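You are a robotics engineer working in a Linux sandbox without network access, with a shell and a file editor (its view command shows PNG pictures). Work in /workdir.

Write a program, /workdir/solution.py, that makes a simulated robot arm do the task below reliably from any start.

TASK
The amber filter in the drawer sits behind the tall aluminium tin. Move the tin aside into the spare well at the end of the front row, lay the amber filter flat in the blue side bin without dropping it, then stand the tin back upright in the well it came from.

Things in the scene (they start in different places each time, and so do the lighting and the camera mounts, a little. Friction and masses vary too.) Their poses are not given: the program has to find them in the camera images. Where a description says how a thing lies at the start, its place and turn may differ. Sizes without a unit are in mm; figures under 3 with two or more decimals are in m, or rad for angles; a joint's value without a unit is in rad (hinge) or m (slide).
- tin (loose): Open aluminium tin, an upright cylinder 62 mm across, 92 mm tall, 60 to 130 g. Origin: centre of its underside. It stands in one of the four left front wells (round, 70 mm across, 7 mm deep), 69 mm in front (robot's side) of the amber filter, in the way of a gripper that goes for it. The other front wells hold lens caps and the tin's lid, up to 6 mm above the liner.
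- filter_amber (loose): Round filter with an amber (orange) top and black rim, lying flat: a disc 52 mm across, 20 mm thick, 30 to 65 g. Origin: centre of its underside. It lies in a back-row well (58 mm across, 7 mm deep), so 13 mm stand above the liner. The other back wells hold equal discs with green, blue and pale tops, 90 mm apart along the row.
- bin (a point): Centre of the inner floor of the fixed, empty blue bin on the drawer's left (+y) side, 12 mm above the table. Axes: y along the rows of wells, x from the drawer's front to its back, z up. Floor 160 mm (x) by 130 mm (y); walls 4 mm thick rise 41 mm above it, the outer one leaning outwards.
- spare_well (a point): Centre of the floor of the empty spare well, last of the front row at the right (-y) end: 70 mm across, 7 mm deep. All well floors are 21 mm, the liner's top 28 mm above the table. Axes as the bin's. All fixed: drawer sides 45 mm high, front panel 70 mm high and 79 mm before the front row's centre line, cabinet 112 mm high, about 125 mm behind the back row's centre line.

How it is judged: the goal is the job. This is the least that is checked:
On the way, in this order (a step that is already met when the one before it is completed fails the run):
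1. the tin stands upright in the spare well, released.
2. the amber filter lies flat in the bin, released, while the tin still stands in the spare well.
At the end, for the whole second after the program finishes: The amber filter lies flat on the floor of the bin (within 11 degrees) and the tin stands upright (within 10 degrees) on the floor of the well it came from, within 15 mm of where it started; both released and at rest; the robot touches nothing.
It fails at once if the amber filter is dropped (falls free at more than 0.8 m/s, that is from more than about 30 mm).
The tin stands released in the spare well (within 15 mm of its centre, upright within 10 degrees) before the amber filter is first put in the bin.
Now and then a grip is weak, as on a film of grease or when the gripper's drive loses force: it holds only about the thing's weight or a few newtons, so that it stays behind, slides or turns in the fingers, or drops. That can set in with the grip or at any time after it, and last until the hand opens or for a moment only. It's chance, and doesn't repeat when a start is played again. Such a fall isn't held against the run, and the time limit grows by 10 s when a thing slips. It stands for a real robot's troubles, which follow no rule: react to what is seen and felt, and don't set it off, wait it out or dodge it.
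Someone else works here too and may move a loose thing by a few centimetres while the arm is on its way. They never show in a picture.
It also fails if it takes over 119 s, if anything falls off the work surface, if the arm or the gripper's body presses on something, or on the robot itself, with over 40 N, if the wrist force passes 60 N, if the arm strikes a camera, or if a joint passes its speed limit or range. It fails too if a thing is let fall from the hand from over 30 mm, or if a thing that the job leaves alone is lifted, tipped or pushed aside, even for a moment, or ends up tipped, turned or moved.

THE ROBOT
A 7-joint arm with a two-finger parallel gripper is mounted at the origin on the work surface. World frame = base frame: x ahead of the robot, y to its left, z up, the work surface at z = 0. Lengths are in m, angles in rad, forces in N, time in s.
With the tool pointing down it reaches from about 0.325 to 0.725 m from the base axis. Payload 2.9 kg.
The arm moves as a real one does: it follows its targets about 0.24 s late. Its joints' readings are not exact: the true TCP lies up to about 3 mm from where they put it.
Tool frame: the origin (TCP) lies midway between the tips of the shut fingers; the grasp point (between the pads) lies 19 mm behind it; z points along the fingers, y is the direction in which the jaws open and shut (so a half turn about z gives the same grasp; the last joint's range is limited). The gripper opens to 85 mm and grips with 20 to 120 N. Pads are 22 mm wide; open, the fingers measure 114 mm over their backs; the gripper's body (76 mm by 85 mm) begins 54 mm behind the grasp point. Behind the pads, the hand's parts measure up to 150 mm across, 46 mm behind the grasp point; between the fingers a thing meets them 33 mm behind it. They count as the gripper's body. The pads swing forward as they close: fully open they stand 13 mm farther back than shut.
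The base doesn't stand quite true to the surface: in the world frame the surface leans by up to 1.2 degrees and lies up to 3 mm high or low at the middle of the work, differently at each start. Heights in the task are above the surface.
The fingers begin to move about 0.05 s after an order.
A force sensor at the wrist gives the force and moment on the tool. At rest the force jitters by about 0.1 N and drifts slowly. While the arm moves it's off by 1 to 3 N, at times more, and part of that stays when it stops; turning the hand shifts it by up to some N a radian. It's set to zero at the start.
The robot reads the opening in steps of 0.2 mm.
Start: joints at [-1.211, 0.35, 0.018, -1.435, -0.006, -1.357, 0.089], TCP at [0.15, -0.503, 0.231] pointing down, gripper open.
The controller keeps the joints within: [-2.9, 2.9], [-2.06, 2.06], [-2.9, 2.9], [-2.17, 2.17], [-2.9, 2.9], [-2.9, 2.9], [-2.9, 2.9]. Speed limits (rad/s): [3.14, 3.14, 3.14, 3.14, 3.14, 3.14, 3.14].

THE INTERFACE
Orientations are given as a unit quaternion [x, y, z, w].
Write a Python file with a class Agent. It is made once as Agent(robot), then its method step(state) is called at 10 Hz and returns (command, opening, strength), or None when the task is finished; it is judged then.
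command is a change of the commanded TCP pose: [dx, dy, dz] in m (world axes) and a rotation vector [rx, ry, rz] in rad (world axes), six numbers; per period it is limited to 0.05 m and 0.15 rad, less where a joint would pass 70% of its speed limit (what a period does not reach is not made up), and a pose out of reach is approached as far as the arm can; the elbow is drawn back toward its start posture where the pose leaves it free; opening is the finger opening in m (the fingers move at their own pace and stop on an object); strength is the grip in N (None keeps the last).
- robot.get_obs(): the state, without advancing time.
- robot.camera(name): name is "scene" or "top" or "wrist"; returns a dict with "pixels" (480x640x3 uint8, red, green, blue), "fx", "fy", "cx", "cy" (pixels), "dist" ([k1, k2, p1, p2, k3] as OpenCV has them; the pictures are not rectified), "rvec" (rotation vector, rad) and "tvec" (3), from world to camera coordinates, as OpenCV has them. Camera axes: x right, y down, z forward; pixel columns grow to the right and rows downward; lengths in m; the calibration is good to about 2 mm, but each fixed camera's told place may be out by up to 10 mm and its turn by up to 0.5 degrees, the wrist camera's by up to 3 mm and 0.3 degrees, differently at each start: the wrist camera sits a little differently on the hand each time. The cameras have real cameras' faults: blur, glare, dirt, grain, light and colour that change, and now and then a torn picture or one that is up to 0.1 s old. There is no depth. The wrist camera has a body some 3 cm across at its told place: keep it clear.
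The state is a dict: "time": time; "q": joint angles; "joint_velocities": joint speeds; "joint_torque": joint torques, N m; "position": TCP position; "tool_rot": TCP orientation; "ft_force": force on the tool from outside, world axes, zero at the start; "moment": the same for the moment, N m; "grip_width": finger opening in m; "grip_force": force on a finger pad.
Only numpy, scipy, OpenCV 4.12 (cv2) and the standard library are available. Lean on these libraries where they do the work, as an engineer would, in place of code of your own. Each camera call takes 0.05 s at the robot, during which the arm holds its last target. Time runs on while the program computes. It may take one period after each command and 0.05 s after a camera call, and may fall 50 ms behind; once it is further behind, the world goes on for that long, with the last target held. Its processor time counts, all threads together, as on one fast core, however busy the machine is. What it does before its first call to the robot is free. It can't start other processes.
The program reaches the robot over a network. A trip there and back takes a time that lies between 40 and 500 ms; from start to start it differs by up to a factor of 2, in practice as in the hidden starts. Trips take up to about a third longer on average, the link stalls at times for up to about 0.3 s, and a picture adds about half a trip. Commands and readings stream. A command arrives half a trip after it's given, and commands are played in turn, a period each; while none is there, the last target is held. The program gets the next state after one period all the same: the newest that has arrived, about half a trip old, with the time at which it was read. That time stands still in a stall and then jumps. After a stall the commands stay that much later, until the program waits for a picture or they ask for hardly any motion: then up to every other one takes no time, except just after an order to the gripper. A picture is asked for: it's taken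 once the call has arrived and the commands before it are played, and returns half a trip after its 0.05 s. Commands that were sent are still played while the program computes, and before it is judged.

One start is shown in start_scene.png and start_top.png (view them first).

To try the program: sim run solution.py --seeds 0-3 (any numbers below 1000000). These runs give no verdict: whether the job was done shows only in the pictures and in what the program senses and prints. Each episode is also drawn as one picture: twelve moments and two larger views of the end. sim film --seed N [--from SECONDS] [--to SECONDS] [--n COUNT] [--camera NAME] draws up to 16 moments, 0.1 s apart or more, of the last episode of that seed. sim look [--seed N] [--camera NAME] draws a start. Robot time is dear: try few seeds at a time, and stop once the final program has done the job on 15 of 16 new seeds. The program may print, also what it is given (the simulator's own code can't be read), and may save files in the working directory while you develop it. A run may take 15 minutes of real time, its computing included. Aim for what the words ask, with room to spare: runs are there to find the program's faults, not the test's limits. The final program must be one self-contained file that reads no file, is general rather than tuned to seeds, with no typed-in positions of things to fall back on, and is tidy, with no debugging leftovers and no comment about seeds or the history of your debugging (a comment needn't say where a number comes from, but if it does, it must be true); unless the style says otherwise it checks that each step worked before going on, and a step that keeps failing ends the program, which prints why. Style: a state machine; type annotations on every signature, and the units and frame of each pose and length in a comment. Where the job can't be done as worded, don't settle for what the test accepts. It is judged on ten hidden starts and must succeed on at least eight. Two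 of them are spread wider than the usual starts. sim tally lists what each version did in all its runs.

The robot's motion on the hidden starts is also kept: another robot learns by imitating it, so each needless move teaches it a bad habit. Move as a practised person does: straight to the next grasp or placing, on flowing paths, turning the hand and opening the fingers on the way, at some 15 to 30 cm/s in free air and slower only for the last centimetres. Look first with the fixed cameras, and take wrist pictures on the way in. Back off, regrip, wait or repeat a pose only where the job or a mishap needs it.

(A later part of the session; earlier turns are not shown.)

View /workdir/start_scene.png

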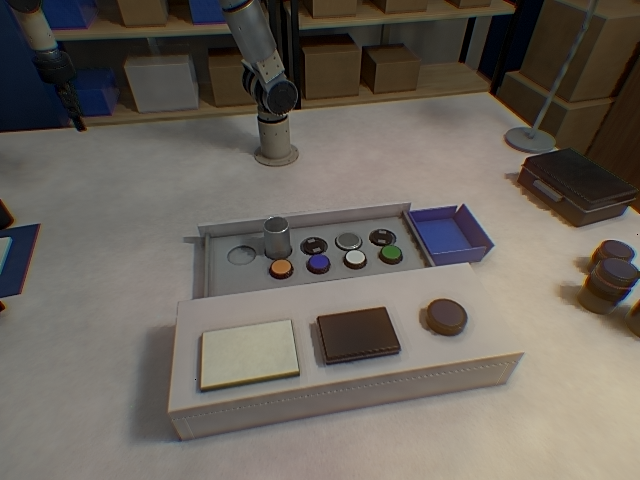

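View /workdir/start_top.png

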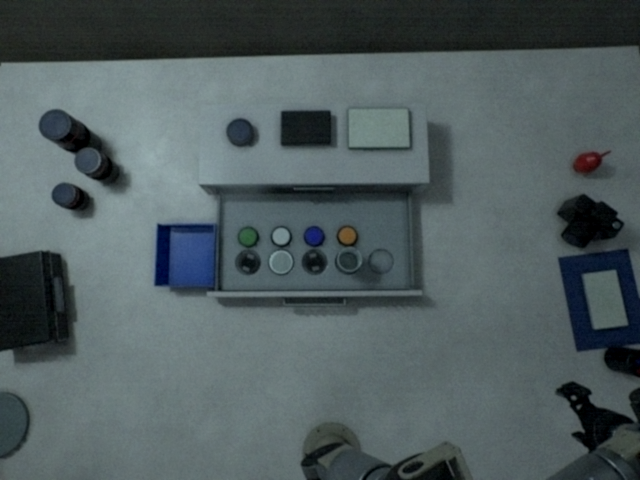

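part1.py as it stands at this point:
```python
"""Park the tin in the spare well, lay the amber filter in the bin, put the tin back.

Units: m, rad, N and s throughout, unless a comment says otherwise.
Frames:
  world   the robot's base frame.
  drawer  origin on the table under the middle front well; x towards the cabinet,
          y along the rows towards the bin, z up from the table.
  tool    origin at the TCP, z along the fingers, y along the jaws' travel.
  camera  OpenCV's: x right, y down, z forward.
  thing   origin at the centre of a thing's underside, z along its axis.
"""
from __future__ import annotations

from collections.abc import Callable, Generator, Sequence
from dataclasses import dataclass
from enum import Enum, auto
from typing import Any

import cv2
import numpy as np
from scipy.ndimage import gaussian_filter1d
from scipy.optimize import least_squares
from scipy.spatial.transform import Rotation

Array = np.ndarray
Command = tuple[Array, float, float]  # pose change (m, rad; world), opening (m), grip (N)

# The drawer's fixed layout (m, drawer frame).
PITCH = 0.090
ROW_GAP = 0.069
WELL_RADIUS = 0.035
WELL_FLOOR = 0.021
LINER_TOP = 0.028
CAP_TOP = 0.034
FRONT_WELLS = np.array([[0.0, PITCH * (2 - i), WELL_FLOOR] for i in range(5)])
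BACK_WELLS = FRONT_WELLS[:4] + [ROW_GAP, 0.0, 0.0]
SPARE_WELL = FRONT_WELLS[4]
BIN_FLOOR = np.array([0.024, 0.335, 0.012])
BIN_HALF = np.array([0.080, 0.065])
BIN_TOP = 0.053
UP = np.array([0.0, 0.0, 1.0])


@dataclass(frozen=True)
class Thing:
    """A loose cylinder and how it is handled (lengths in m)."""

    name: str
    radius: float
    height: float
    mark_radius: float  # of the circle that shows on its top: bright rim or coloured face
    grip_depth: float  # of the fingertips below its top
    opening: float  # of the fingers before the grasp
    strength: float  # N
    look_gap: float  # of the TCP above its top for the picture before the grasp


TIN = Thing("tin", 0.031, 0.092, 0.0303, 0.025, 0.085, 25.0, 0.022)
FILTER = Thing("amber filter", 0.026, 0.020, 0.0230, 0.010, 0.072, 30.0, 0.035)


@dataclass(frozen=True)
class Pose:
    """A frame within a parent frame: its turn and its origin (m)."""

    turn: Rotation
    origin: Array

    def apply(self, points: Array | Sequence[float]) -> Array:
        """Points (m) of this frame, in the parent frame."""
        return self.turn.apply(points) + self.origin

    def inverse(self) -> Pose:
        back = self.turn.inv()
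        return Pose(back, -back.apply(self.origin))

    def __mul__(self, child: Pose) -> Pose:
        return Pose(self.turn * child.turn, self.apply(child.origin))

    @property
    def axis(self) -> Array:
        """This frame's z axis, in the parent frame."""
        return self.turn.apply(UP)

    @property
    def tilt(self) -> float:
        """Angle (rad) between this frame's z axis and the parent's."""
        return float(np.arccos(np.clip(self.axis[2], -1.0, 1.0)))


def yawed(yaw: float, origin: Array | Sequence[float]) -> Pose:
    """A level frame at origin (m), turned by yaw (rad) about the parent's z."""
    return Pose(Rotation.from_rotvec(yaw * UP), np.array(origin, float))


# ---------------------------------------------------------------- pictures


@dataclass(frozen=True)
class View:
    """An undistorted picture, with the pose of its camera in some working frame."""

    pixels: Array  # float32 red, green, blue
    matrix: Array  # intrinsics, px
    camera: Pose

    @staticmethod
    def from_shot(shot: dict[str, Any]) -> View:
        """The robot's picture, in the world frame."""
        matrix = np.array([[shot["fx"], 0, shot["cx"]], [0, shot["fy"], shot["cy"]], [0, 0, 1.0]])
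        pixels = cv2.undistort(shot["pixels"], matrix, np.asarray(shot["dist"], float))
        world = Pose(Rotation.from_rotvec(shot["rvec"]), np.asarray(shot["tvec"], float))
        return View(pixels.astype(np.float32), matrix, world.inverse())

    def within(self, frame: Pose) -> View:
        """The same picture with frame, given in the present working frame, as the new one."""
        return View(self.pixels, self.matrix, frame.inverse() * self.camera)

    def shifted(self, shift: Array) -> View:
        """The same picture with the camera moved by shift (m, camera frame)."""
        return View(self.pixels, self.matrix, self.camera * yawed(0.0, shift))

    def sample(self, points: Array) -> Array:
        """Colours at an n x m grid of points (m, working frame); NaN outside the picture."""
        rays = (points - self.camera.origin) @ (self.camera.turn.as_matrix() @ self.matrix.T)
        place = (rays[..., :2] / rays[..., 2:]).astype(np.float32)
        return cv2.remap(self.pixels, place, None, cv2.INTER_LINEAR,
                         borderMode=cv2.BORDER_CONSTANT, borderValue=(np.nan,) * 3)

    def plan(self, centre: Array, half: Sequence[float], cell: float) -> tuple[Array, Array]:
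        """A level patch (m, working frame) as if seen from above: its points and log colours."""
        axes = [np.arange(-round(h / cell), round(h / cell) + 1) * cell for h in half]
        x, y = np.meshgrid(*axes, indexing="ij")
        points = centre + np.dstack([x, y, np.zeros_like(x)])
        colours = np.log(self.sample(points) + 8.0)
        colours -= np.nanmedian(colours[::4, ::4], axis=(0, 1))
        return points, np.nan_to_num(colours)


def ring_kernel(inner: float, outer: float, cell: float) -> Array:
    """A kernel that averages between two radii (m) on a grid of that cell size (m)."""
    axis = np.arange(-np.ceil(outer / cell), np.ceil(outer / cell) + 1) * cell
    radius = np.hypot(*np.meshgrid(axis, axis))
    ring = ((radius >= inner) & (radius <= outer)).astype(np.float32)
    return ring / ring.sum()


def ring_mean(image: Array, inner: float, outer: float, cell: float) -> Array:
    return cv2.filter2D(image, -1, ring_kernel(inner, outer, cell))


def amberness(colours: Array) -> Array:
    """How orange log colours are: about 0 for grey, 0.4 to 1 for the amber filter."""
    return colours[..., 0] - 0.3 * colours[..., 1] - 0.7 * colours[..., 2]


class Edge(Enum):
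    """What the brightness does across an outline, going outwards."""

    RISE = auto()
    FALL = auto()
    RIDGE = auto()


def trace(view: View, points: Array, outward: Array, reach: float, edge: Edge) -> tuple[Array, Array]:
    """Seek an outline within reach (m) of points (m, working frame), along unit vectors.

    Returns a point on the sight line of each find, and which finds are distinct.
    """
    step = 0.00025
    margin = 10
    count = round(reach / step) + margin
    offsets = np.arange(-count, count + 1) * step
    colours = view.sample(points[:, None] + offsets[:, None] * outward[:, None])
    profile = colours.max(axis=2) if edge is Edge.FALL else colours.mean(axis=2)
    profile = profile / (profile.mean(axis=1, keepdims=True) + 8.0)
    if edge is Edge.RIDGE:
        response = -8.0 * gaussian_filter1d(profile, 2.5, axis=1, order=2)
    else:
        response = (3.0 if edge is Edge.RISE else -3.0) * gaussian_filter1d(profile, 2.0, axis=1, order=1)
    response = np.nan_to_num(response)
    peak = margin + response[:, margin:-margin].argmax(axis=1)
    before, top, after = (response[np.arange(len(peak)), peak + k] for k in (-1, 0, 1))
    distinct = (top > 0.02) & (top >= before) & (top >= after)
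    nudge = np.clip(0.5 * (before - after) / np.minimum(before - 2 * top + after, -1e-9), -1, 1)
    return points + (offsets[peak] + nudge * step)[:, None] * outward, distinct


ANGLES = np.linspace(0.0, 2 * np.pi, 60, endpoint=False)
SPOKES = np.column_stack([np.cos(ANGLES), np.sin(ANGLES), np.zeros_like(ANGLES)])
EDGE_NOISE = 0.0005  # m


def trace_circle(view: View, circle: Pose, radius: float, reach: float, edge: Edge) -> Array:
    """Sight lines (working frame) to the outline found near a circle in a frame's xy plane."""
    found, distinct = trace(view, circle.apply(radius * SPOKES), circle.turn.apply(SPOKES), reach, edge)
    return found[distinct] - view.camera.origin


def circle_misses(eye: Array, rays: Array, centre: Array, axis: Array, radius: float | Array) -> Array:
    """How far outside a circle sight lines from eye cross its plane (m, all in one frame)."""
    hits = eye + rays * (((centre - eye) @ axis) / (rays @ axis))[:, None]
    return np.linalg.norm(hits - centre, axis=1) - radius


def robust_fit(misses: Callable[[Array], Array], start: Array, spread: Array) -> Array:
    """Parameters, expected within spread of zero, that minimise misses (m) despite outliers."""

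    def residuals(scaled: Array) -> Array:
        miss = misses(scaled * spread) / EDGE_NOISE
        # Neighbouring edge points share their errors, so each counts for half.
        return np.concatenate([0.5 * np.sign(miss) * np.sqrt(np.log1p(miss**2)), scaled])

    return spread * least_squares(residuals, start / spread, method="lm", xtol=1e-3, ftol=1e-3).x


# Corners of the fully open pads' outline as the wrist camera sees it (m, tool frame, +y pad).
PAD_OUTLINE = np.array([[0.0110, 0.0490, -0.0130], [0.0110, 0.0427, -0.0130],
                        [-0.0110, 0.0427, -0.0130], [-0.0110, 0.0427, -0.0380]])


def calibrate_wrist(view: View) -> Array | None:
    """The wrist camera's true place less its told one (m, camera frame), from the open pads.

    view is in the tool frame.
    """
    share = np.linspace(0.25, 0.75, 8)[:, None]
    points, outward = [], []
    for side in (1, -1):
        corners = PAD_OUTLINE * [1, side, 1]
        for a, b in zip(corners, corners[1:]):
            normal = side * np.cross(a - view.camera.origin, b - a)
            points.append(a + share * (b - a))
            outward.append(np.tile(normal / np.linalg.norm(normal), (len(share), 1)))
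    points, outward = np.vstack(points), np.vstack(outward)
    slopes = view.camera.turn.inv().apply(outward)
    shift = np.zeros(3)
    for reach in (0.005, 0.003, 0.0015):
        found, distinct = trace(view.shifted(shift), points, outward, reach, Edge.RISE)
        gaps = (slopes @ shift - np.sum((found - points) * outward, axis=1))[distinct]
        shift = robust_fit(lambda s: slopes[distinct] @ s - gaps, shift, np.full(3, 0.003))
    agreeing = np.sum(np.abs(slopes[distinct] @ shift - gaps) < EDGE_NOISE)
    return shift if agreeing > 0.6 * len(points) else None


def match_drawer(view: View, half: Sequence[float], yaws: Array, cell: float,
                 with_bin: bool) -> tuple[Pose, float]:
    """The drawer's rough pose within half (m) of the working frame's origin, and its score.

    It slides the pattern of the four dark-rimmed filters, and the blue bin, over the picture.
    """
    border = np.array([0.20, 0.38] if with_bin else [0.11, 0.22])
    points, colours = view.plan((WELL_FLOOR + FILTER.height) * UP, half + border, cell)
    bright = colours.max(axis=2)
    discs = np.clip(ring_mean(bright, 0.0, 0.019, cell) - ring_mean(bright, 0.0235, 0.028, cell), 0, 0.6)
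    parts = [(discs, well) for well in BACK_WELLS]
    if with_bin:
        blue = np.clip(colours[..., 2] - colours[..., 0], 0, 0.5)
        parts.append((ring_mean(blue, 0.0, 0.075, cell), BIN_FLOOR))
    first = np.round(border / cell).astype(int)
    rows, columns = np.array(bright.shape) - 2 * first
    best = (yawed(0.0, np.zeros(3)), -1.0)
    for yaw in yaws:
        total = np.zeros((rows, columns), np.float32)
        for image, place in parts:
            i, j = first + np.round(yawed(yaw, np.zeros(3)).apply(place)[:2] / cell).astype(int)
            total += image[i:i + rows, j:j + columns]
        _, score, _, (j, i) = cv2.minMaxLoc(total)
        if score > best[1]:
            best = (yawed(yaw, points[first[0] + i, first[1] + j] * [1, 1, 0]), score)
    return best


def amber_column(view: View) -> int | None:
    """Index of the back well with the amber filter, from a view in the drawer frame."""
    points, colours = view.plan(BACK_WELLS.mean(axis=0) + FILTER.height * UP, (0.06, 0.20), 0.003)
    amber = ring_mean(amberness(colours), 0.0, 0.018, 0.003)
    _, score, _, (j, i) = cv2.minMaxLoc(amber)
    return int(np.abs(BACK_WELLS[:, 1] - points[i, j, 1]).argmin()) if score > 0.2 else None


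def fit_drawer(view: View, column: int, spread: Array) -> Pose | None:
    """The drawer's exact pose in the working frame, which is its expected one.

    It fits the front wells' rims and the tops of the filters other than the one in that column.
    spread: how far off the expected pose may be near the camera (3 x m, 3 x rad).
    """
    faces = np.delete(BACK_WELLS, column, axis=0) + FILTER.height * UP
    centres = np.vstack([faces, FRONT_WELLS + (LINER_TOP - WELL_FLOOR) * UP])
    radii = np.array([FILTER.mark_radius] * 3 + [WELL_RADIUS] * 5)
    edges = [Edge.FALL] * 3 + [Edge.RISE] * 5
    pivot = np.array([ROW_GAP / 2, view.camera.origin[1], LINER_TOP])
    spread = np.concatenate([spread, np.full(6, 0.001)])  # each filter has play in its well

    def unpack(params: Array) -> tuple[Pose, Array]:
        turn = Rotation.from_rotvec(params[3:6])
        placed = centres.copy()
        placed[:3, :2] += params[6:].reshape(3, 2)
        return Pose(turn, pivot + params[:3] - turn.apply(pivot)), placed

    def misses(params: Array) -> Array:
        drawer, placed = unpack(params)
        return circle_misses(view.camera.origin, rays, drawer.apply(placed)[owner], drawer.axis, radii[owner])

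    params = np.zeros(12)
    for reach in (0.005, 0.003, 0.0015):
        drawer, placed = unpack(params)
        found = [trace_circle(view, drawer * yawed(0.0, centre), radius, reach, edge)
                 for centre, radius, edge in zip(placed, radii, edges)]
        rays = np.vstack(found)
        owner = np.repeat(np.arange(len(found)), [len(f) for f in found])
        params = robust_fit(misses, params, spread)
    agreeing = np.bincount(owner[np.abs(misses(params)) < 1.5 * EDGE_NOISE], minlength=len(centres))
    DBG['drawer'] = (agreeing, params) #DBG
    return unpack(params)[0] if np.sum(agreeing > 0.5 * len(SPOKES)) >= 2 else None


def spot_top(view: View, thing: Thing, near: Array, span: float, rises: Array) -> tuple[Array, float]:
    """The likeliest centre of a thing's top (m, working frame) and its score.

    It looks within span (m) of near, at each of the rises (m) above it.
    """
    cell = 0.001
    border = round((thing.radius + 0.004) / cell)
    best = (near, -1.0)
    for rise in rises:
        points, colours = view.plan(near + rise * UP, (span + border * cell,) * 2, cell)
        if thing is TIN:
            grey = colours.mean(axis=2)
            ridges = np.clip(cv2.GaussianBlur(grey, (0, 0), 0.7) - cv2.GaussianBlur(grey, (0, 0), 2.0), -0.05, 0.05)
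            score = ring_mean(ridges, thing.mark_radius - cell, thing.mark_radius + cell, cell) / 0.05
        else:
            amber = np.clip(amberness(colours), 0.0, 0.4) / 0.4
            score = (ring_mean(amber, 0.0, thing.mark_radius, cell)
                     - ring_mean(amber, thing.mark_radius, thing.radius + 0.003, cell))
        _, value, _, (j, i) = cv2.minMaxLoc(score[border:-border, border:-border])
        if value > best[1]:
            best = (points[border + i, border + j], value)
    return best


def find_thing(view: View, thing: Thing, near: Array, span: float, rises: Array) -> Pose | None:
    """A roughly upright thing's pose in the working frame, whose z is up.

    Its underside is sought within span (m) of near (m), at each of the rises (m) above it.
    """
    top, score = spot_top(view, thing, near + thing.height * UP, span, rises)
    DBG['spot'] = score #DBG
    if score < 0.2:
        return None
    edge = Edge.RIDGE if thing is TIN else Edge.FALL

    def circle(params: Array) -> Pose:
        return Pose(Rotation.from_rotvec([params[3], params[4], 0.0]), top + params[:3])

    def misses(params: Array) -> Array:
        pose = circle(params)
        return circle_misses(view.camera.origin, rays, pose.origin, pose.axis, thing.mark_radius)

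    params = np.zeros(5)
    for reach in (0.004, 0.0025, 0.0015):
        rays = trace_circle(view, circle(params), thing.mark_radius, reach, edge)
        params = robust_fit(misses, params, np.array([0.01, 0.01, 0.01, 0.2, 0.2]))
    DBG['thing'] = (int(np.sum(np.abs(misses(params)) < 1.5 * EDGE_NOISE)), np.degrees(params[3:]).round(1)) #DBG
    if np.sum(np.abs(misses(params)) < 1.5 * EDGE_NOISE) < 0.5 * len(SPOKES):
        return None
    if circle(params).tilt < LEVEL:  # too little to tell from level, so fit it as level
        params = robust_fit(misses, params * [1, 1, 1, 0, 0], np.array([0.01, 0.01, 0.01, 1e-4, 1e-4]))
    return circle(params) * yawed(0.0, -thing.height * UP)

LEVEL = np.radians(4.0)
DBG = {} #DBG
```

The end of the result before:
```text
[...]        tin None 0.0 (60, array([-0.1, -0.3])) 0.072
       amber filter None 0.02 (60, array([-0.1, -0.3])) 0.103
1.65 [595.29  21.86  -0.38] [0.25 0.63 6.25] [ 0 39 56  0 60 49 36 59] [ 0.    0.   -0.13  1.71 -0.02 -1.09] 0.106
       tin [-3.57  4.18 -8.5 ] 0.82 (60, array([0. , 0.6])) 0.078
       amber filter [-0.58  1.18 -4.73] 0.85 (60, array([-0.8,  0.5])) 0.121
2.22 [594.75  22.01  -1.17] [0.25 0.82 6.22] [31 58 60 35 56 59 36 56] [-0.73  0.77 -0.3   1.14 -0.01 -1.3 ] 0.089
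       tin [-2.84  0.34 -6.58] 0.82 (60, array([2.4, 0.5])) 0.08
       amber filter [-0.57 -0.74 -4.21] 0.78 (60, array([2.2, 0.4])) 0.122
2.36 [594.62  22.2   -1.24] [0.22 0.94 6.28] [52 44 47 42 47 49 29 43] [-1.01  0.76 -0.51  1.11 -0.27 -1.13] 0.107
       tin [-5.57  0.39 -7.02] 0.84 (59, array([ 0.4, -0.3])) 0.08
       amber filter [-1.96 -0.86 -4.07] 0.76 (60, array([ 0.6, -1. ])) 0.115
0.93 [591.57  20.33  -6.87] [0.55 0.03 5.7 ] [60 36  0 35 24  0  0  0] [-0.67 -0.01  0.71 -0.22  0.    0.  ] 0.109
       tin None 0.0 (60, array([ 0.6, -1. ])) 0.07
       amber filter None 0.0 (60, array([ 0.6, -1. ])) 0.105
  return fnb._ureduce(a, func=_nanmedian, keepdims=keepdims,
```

```bash
cd /workdir; cat > t2.py <<'E'
import pickle,glob,time
from part1 import *
np.set_printoptions(precision=2,suppress=True,linewidth=170)
def tool(st): return Pose(Rotation.from_quat(st['tool_rot']),st['position'])
ims=[];G=[]
for i in range(12):
    d=pickle.load(open(f'data/p{i}.pkl','rb'))
    v=View.from_shot(d['wrist']).within(tool(d['st2']));sh=calibrate_wrist(v);v=v.shifted(sh)
    im=cv2.resize(v.pixels[280:400,200:460],None,fx=6,fy=6,interpolation=cv2.INTER_CUBIC).clip(0,255).astype('u1')
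    for s in(1,-1):
        p=v.camera.inverse().apply(PAD_OUTLINE*[1,s,1])@v.matrix.T;p=p[:,:2]/p[:,2:]
        cv2.polylines(im,[((p-[200,280]+.5)*6).astype('i4')],False,(255,0,0),1)
    ims.append(im)
cv2.imwrite('t.png',np.vstack(ims[1:3])[...,::-1])
E
python3 t2.py
```

View /workdir/t.png

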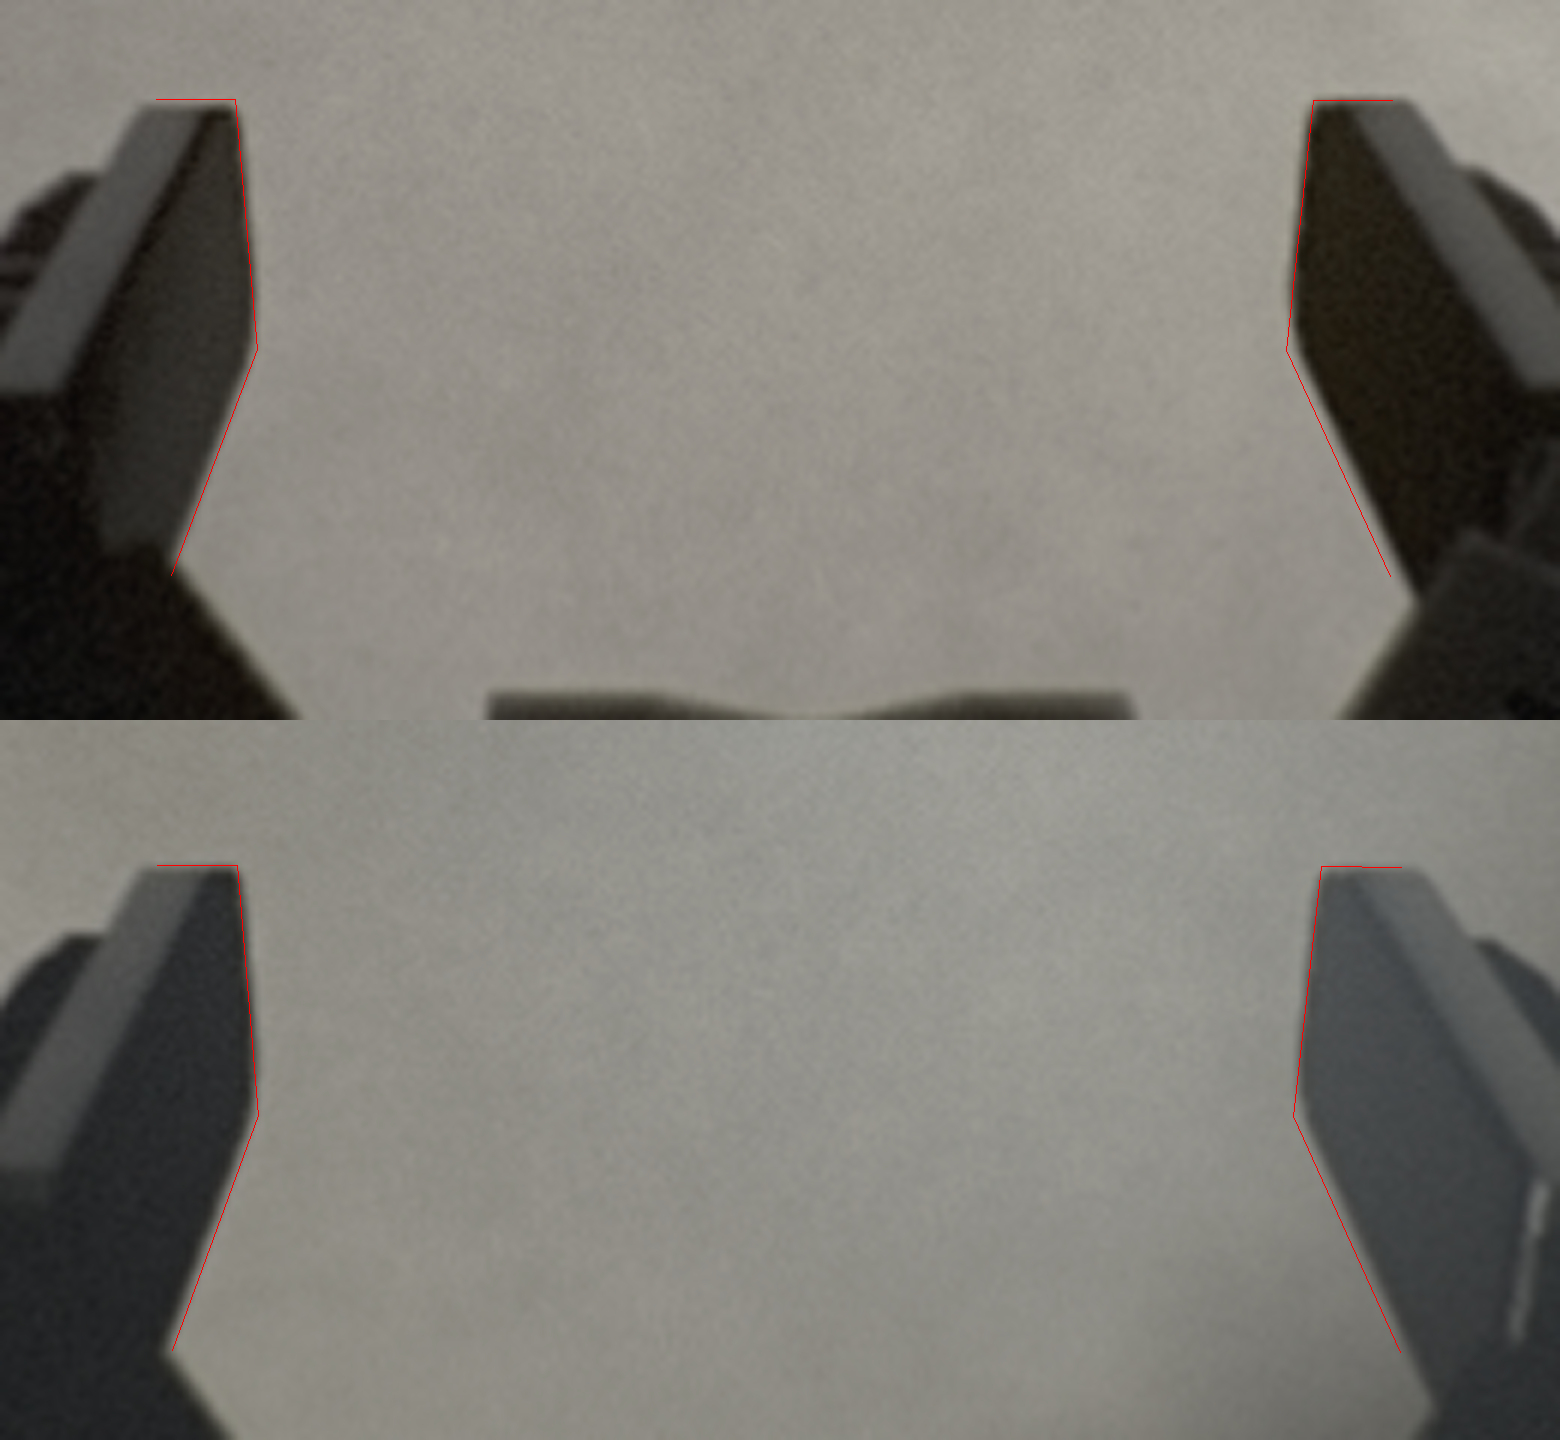

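```bash
cd /workdir; cat > t3.py <<'E'
import pickle,glob,time
import part1
from part1 import *
np.set_printoptions(precision=2,suppress=True,linewidth=170)
def tool(st): return Pose(Rotation.from_quat(st['tool_rot']),st['position'])
V=[];F=[]
def segs(O):
    sh=np.linspace(.25,.75,8)[:,None];P=[];N=[]
    for s in(1,-1):
        c=O*[1,s,1]
        for a,b in zip(c,c[1:]):
            n=s*np.cross(a-np.array([.0803,-.0035,-.1432]),b-a);P.append(a+sh*(b-a));N.append(np.tile(n/np.linalg.norm(n),(8,1)))
    return np.vstack(P),np.vstack(N)
for i in range(12):
    d=pickle.load(open(f'data/p{i}.pkl','rb'))
    v=View.from_shot(d['wrist']).within(tool(d['st2']));sh=calibrate_wrist(v);v2=v.shifted(sh)
    f,ok=trace(v2,*segs(PAD_OUTLINE),.002,Edge.RISE);V.append(v);F.append(f-v2.camera.origin)
def res(x):
    xf,xb,y,z,y2=x[:5]/1000;O=np.array([[xf,y+.006,z],[xf,y,z],[xb,y,z],[xb,y2,z-.025]]);P,N=segs(O);r=[]
    for v,f,s in zip(V,F,x[5:].reshape(-1,3)/1000):
        e=v.camera.origin+s;t=np.linalg.norm(P-e,axis=1)/np.linalg.norm(f,axis=1)
        r.append(np.sum((e+f*t[:,None]-P)*N,1)*1000/.25)
    return np.r_[np.concatenate(r),x[5:]/1.2]
o=least_squares(res,np.r_[10,-10,42.7,-13,42.7,np.zeros(36)],loss='soft_l1');print(o.x[:5],o.x[5:].reshape(-1,3),np.std(o.fun)*.25)
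# circle triangulation
for f in sorted(glob.glob('data/e*.pkl')):
    log,pics,b=pickle.load(open(f,'rb'));D=yawed(b[3],[b[1],b[2],0]);col=amber_column(View.from_shot(pics[0][1]).within(D))
    vs=[View.from_shot(p[1]) for p in pics[2::2]]
    m,s=match_drawer(vs[1].within(D),(.03,.03),np.radians(np.arange(-2,2.1,.5)),.0015,False)
    D=D*m;D=D*fit_drawer(vs[1].within(D),col,np.array([.01,.01,.01,.012,.012,.02]))
    vs=[v.within(D) for v in vs]
    items=[]
    for th,w,e in((TIN,FRONT_WELLS[col],Edge.RIDGE),(FILTER,BACK_WELLS[col],Edge.FALL)):
        q=find_thing(vs[1],th,w,.05,np.arange(-.004,.016,.004));items.append((th.name,q.apply([0,0,th.height]),th.mark_radius,e))
    items.append(('spare',SPARE_WELL+[0,0,.007],.035,Edge.RISE))
    items.append(('w3',FRONT_WELLS[3]+[0,0,.007],.035,Edge.RISE))
    for n,c,r,e in items:
        x=np.r_[c,r]
        for reach in(.005,.003,.0015):
            R=[trace_circle(v,yawed(0,x[:3]),x[3],reach,e) for v in vs[:3]]
            x=least_squares(lambda x:np.concatenate([circle_misses(v.camera.origin,q,x[:3],UP,x[3]) for v,q in zip(vs,R)])/.0004,x,loss='cauchy',x_scale=.001).x
        print(n,x*1000)
E
OMP_NUM_THREADS=1 python3 t3.py
```

```text
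[ 42.85  32.69  22.28 -75.75  21.96] [[ 0.44  0.73  0.57]
 [-0.64  1.19 -1.27]
 [ 0.82  1.06 -0.27]
 [ 0.27  2.23  0.14]
 [-0.51  1.23  0.63]
 [-0.34  0.76  0.99]
 [-0.37  1.62  0.37]
 [-1.44  0.88 -0.71]
 [-0.01  1.79  0.31]
 [ 0.55  2.17 -0.67]
 [-0.31  0.64  0.19]
 [ 0.8   0.79 -0.3 ]] 0.08660152639926283
tin [ -0.73  89.29 110.78  29.57]
amber filter [70.53 88.67 45.06 22.56]
spare [   0.22 -179.94   27.8    35.05]
w3 [  1.02 -89.19  30.98  35.41]
tin [  0.03   1.28 113.57  28.99]
amber filter [68.18  0.7  43.27 22.52]
spare [   0.35 -179.74   27.56   35.15]
w3 [  0.44 -89.6   30.    35.33]
tin [ -0.59 -89.01 112.96  29.23]
amber filter [ 68.64 -90.37  42.43  22.51]
spare [  -0.11 -180.15   27.2    35.19]
w3 [  0.36 -90.11  26.84  34.79]
```

```bash
cd /workdir; sed -i 's/0.092, 0.0303,/0.092, 0.0292,/; s/0.020, 0.0230,/0.020, 0.0225,/' part1.py; sed -i 's|r.append(np.sum((e+f\*t\[:,None\]-P)\*N,1)\*1000/.25)|r.append(np.sum((e+f*t[:,None]-P)*N,1)*1000/.25/t)|' t3.py;  sed -i 's|return np.r_\[np.concatenate(r),x\[5:\]/1.2\]|return np.r_[np.concatenate(r),x[5:]/1.2,(x[2]-42.7)/.05,(x[4]-42.7)/.1]|' t3.py; OMP_NUM_THREADS=1 python3 t3.py;  OMP_NUM_THREADS=1 python3 t1.py 2>&1 | tail -n +14
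```

```text
[  8.64 -11.19  42.71 -14.06  42.65] [[ 0.94 -1.77  0.97]
 [-1.15 -0.89 -2.47]
 [ 1.71 -1.14 -0.68]
 [ 0.62  1.19  0.18]
 [-0.91 -0.83  1.16]
 [-0.58 -1.73  1.85]
 [-0.64 -0.01  0.68]
 [-2.73 -1.49 -1.35]
 [ 0.08  0.3   0.51]
 [ 1.17  1.04 -1.4 ]
 [-0.5  -2.01  0.3 ]
 [ 1.67 -1.66 -0.71]] 0.13834815678171283
tin [ -0.02  89.38 110.51  29.7 ]
amber filter [70.53 88.65 43.95 22.58]
spare [   0.1  -180.01   27.66   35.1 ]
w3 [  0.92 -89.2   30.73  35.48]
tin [  0.96   1.02 113.54  29.02]
amber filter [68.35  0.51 42.36 22.55]
spare [   0.19 -179.86   27.18   35.17]
w3 [  0.36 -89.72  29.67  35.42]
tin [ -0.02 -88.82 112.91  29.27]
amber filter [ 68.74 -90.22  41.89  22.52]
spare [  -0.1  -180.03   27.22   35.22]
w3 [  0.38 -89.99  26.58  34.78]
[553.  -3.   0.] 2.07 1 0.126 [-1.6  -3.59  0.01]
[-0.67 -2.18  0.97] [1.06 1.25 1.04]
1.77 [469.41 -53.56   3.67] [ 0.46 -0.05 -6.4 ] [ 0 60 60  0 20 56 40 59] [0.   0.   0.12 1.43 0.59 0.74] 0.109
       tin None 0.23 (5, array([ 0.4, -3.4])) 0.08
       amber filter [ 1.45 -0.9   0.55] 0.59 (32, array([-0.7,  1.2])) 0.116
2.33 [467.92 -52.73   1.22] [ 1.15  0.1  -6.68] [60 54 59 60 29 56 36 55] [ 0.96  0.3  -0.08  0.98  0.63  0.27] 0.085
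       tin [ 0.93 -1.41 -0.2 ] 0.91 (55, array([3.1, 2.2])) 0.08
       amber filter [ 1.17 -1.52  3.93] 0.85 (60, array([ 0.4, -0.2])) 0.116
2.29 [468.06 -52.45   1.12] [ 1.08 -0.03 -6.66] [59 60 38 50 27 46 32 60] [ 0.69  0.18 -0.16  0.82  0.34  0.01] 0.087
       tin [ 3.03 -0.71  1.41] 0.96 (50, array([0.6, 1.5])) 0.081
       amber filter [ 2.25 -1.59  4.83] 0.73 (60, array([0.2, 0. ])) 0.117
1.15 [466.47 -53.12   0.36] [ 0.63  0.2  -6.68] [60  0  0 56 34  2  0  0] [ 0.96 -0.81  0.    0.    0.    0.  ] 0.093
       tin None 0.36 (6, array([-3.8, -0.1])) 0.085
       amber filter [1.41 0.05 2.26] 0.84 (45, array([ 0. , -0.4])) 0.118
1.76 [506.3    5.37  -1.29] [ 0.75  0.29 -5.83] [ 0 23 60  0 32 29 39 58] [ 0.    0.    1.14 -1.19 -0.13  0.89] 0.098
       tin [-0.56  1.35 -0.81] 0.96 (60, array([-0. , -0.5])) 0.083
       amber filter [-1.25  1.25 -0.2 ] 0.89 (60, array([-0.2, -0. ])) 0.122
2.32 [504.6    5.79  -2.05] [ 0.85  0.12 -5.81] [35 60 60 56 60 28 37 55] [ 0.73  0.79 -0.42  0.71  0.06  0.03] 0.109
       tin [-0.51  0.72 -1.13] 0.85 (54, array([-0.1, -1.8])) 0.086
       amber filter [-0.82  0.27  2.19] 0.88 (60, array([ 1.3, -0.6])) 0.116
2.34 [504.84   6.37  -2.28] [ 0.83 -0.11 -5.77] [60 60 60 58 48 28 33 53] [ 0.97  1.03 -0.56  0.55 -0.18 -0.01] 0.09
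       tin [ 0.23  0.59 -0.39] 0.8 (59, array([-0.1, -0.2])) 0.081
       amber filter [-0.41  0.15  2.35] 0.87 (60, array([-0.1,  0.2])) 0.116
1.15 [502.14   6.75  -1.54] [ 0.88  0.09 -5.94] [60 46  0 57 56  0  0  0] [ 0.8   0.1  -0.56 -0.08  0.    0.  ] 0.09
       tin None 0.0 (60, array([-0.1,  0.2])) 0.068
       amber filter None 0.01 (60, array([-0.1,  0.2])) 0.104
1.65 [595.39  21.82  -0.3 ] [0.31 0.46 6.23] [ 0 39 60  0 59 49 38 59] [ 0.    0.   -0.33  1.08  0.08 -1.21] 0.116
       tin [-0.57  1.36 -0.7 ] 1.0 (60, array([0.1, 0.8])) 0.087
       amber filter [-0.46 -0.35  1.01] 0.83 (60, array([-0.5,  0.6])) 0.126
2.22 [594.98  21.94  -1.03] [0.32 0.43 6.2 ] [31 60 59 37 56 59 36 55] [-0.82 -0.26 -0.34  1.02  0.13 -1.36] 0.099
       tin [0.39 0.99 0.88] 0.97 (60, array([2.3, 1. ])) 0.085
       amber filter [-0.46 -0.3   1.07] 0.76 (60, array([1.3, 0.4])) 0.118
2.36 [594.8   22.09  -1.09] [0.41 0.77 6.19] [54 60 58 42 51 45 29 42] [-1.06  0.17 -0.61  1.35 -0.18 -1.06] 0.106
       tin [0.06 1.33 0.66] 0.95 (59, array([0.3, 0. ])) 0.099
       amber filter [-0.3  -0.19  1.81] 0.74 (60, array([ 0.4, -0.4])) 0.135
0.93 [592.95  22.67  -2.72] [0.57 0.48 6.08] [60 36  0 40 51  0  0  0] [-1.09 -0.18 -0.39  0.94  0.    0.  ] 0.127
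       tin None 0.0 (60, array([ 0.4, -0.4])) 0.074
       amber filter None 0.0 (60, array([ 0.4, -0.4])) 0.11
```

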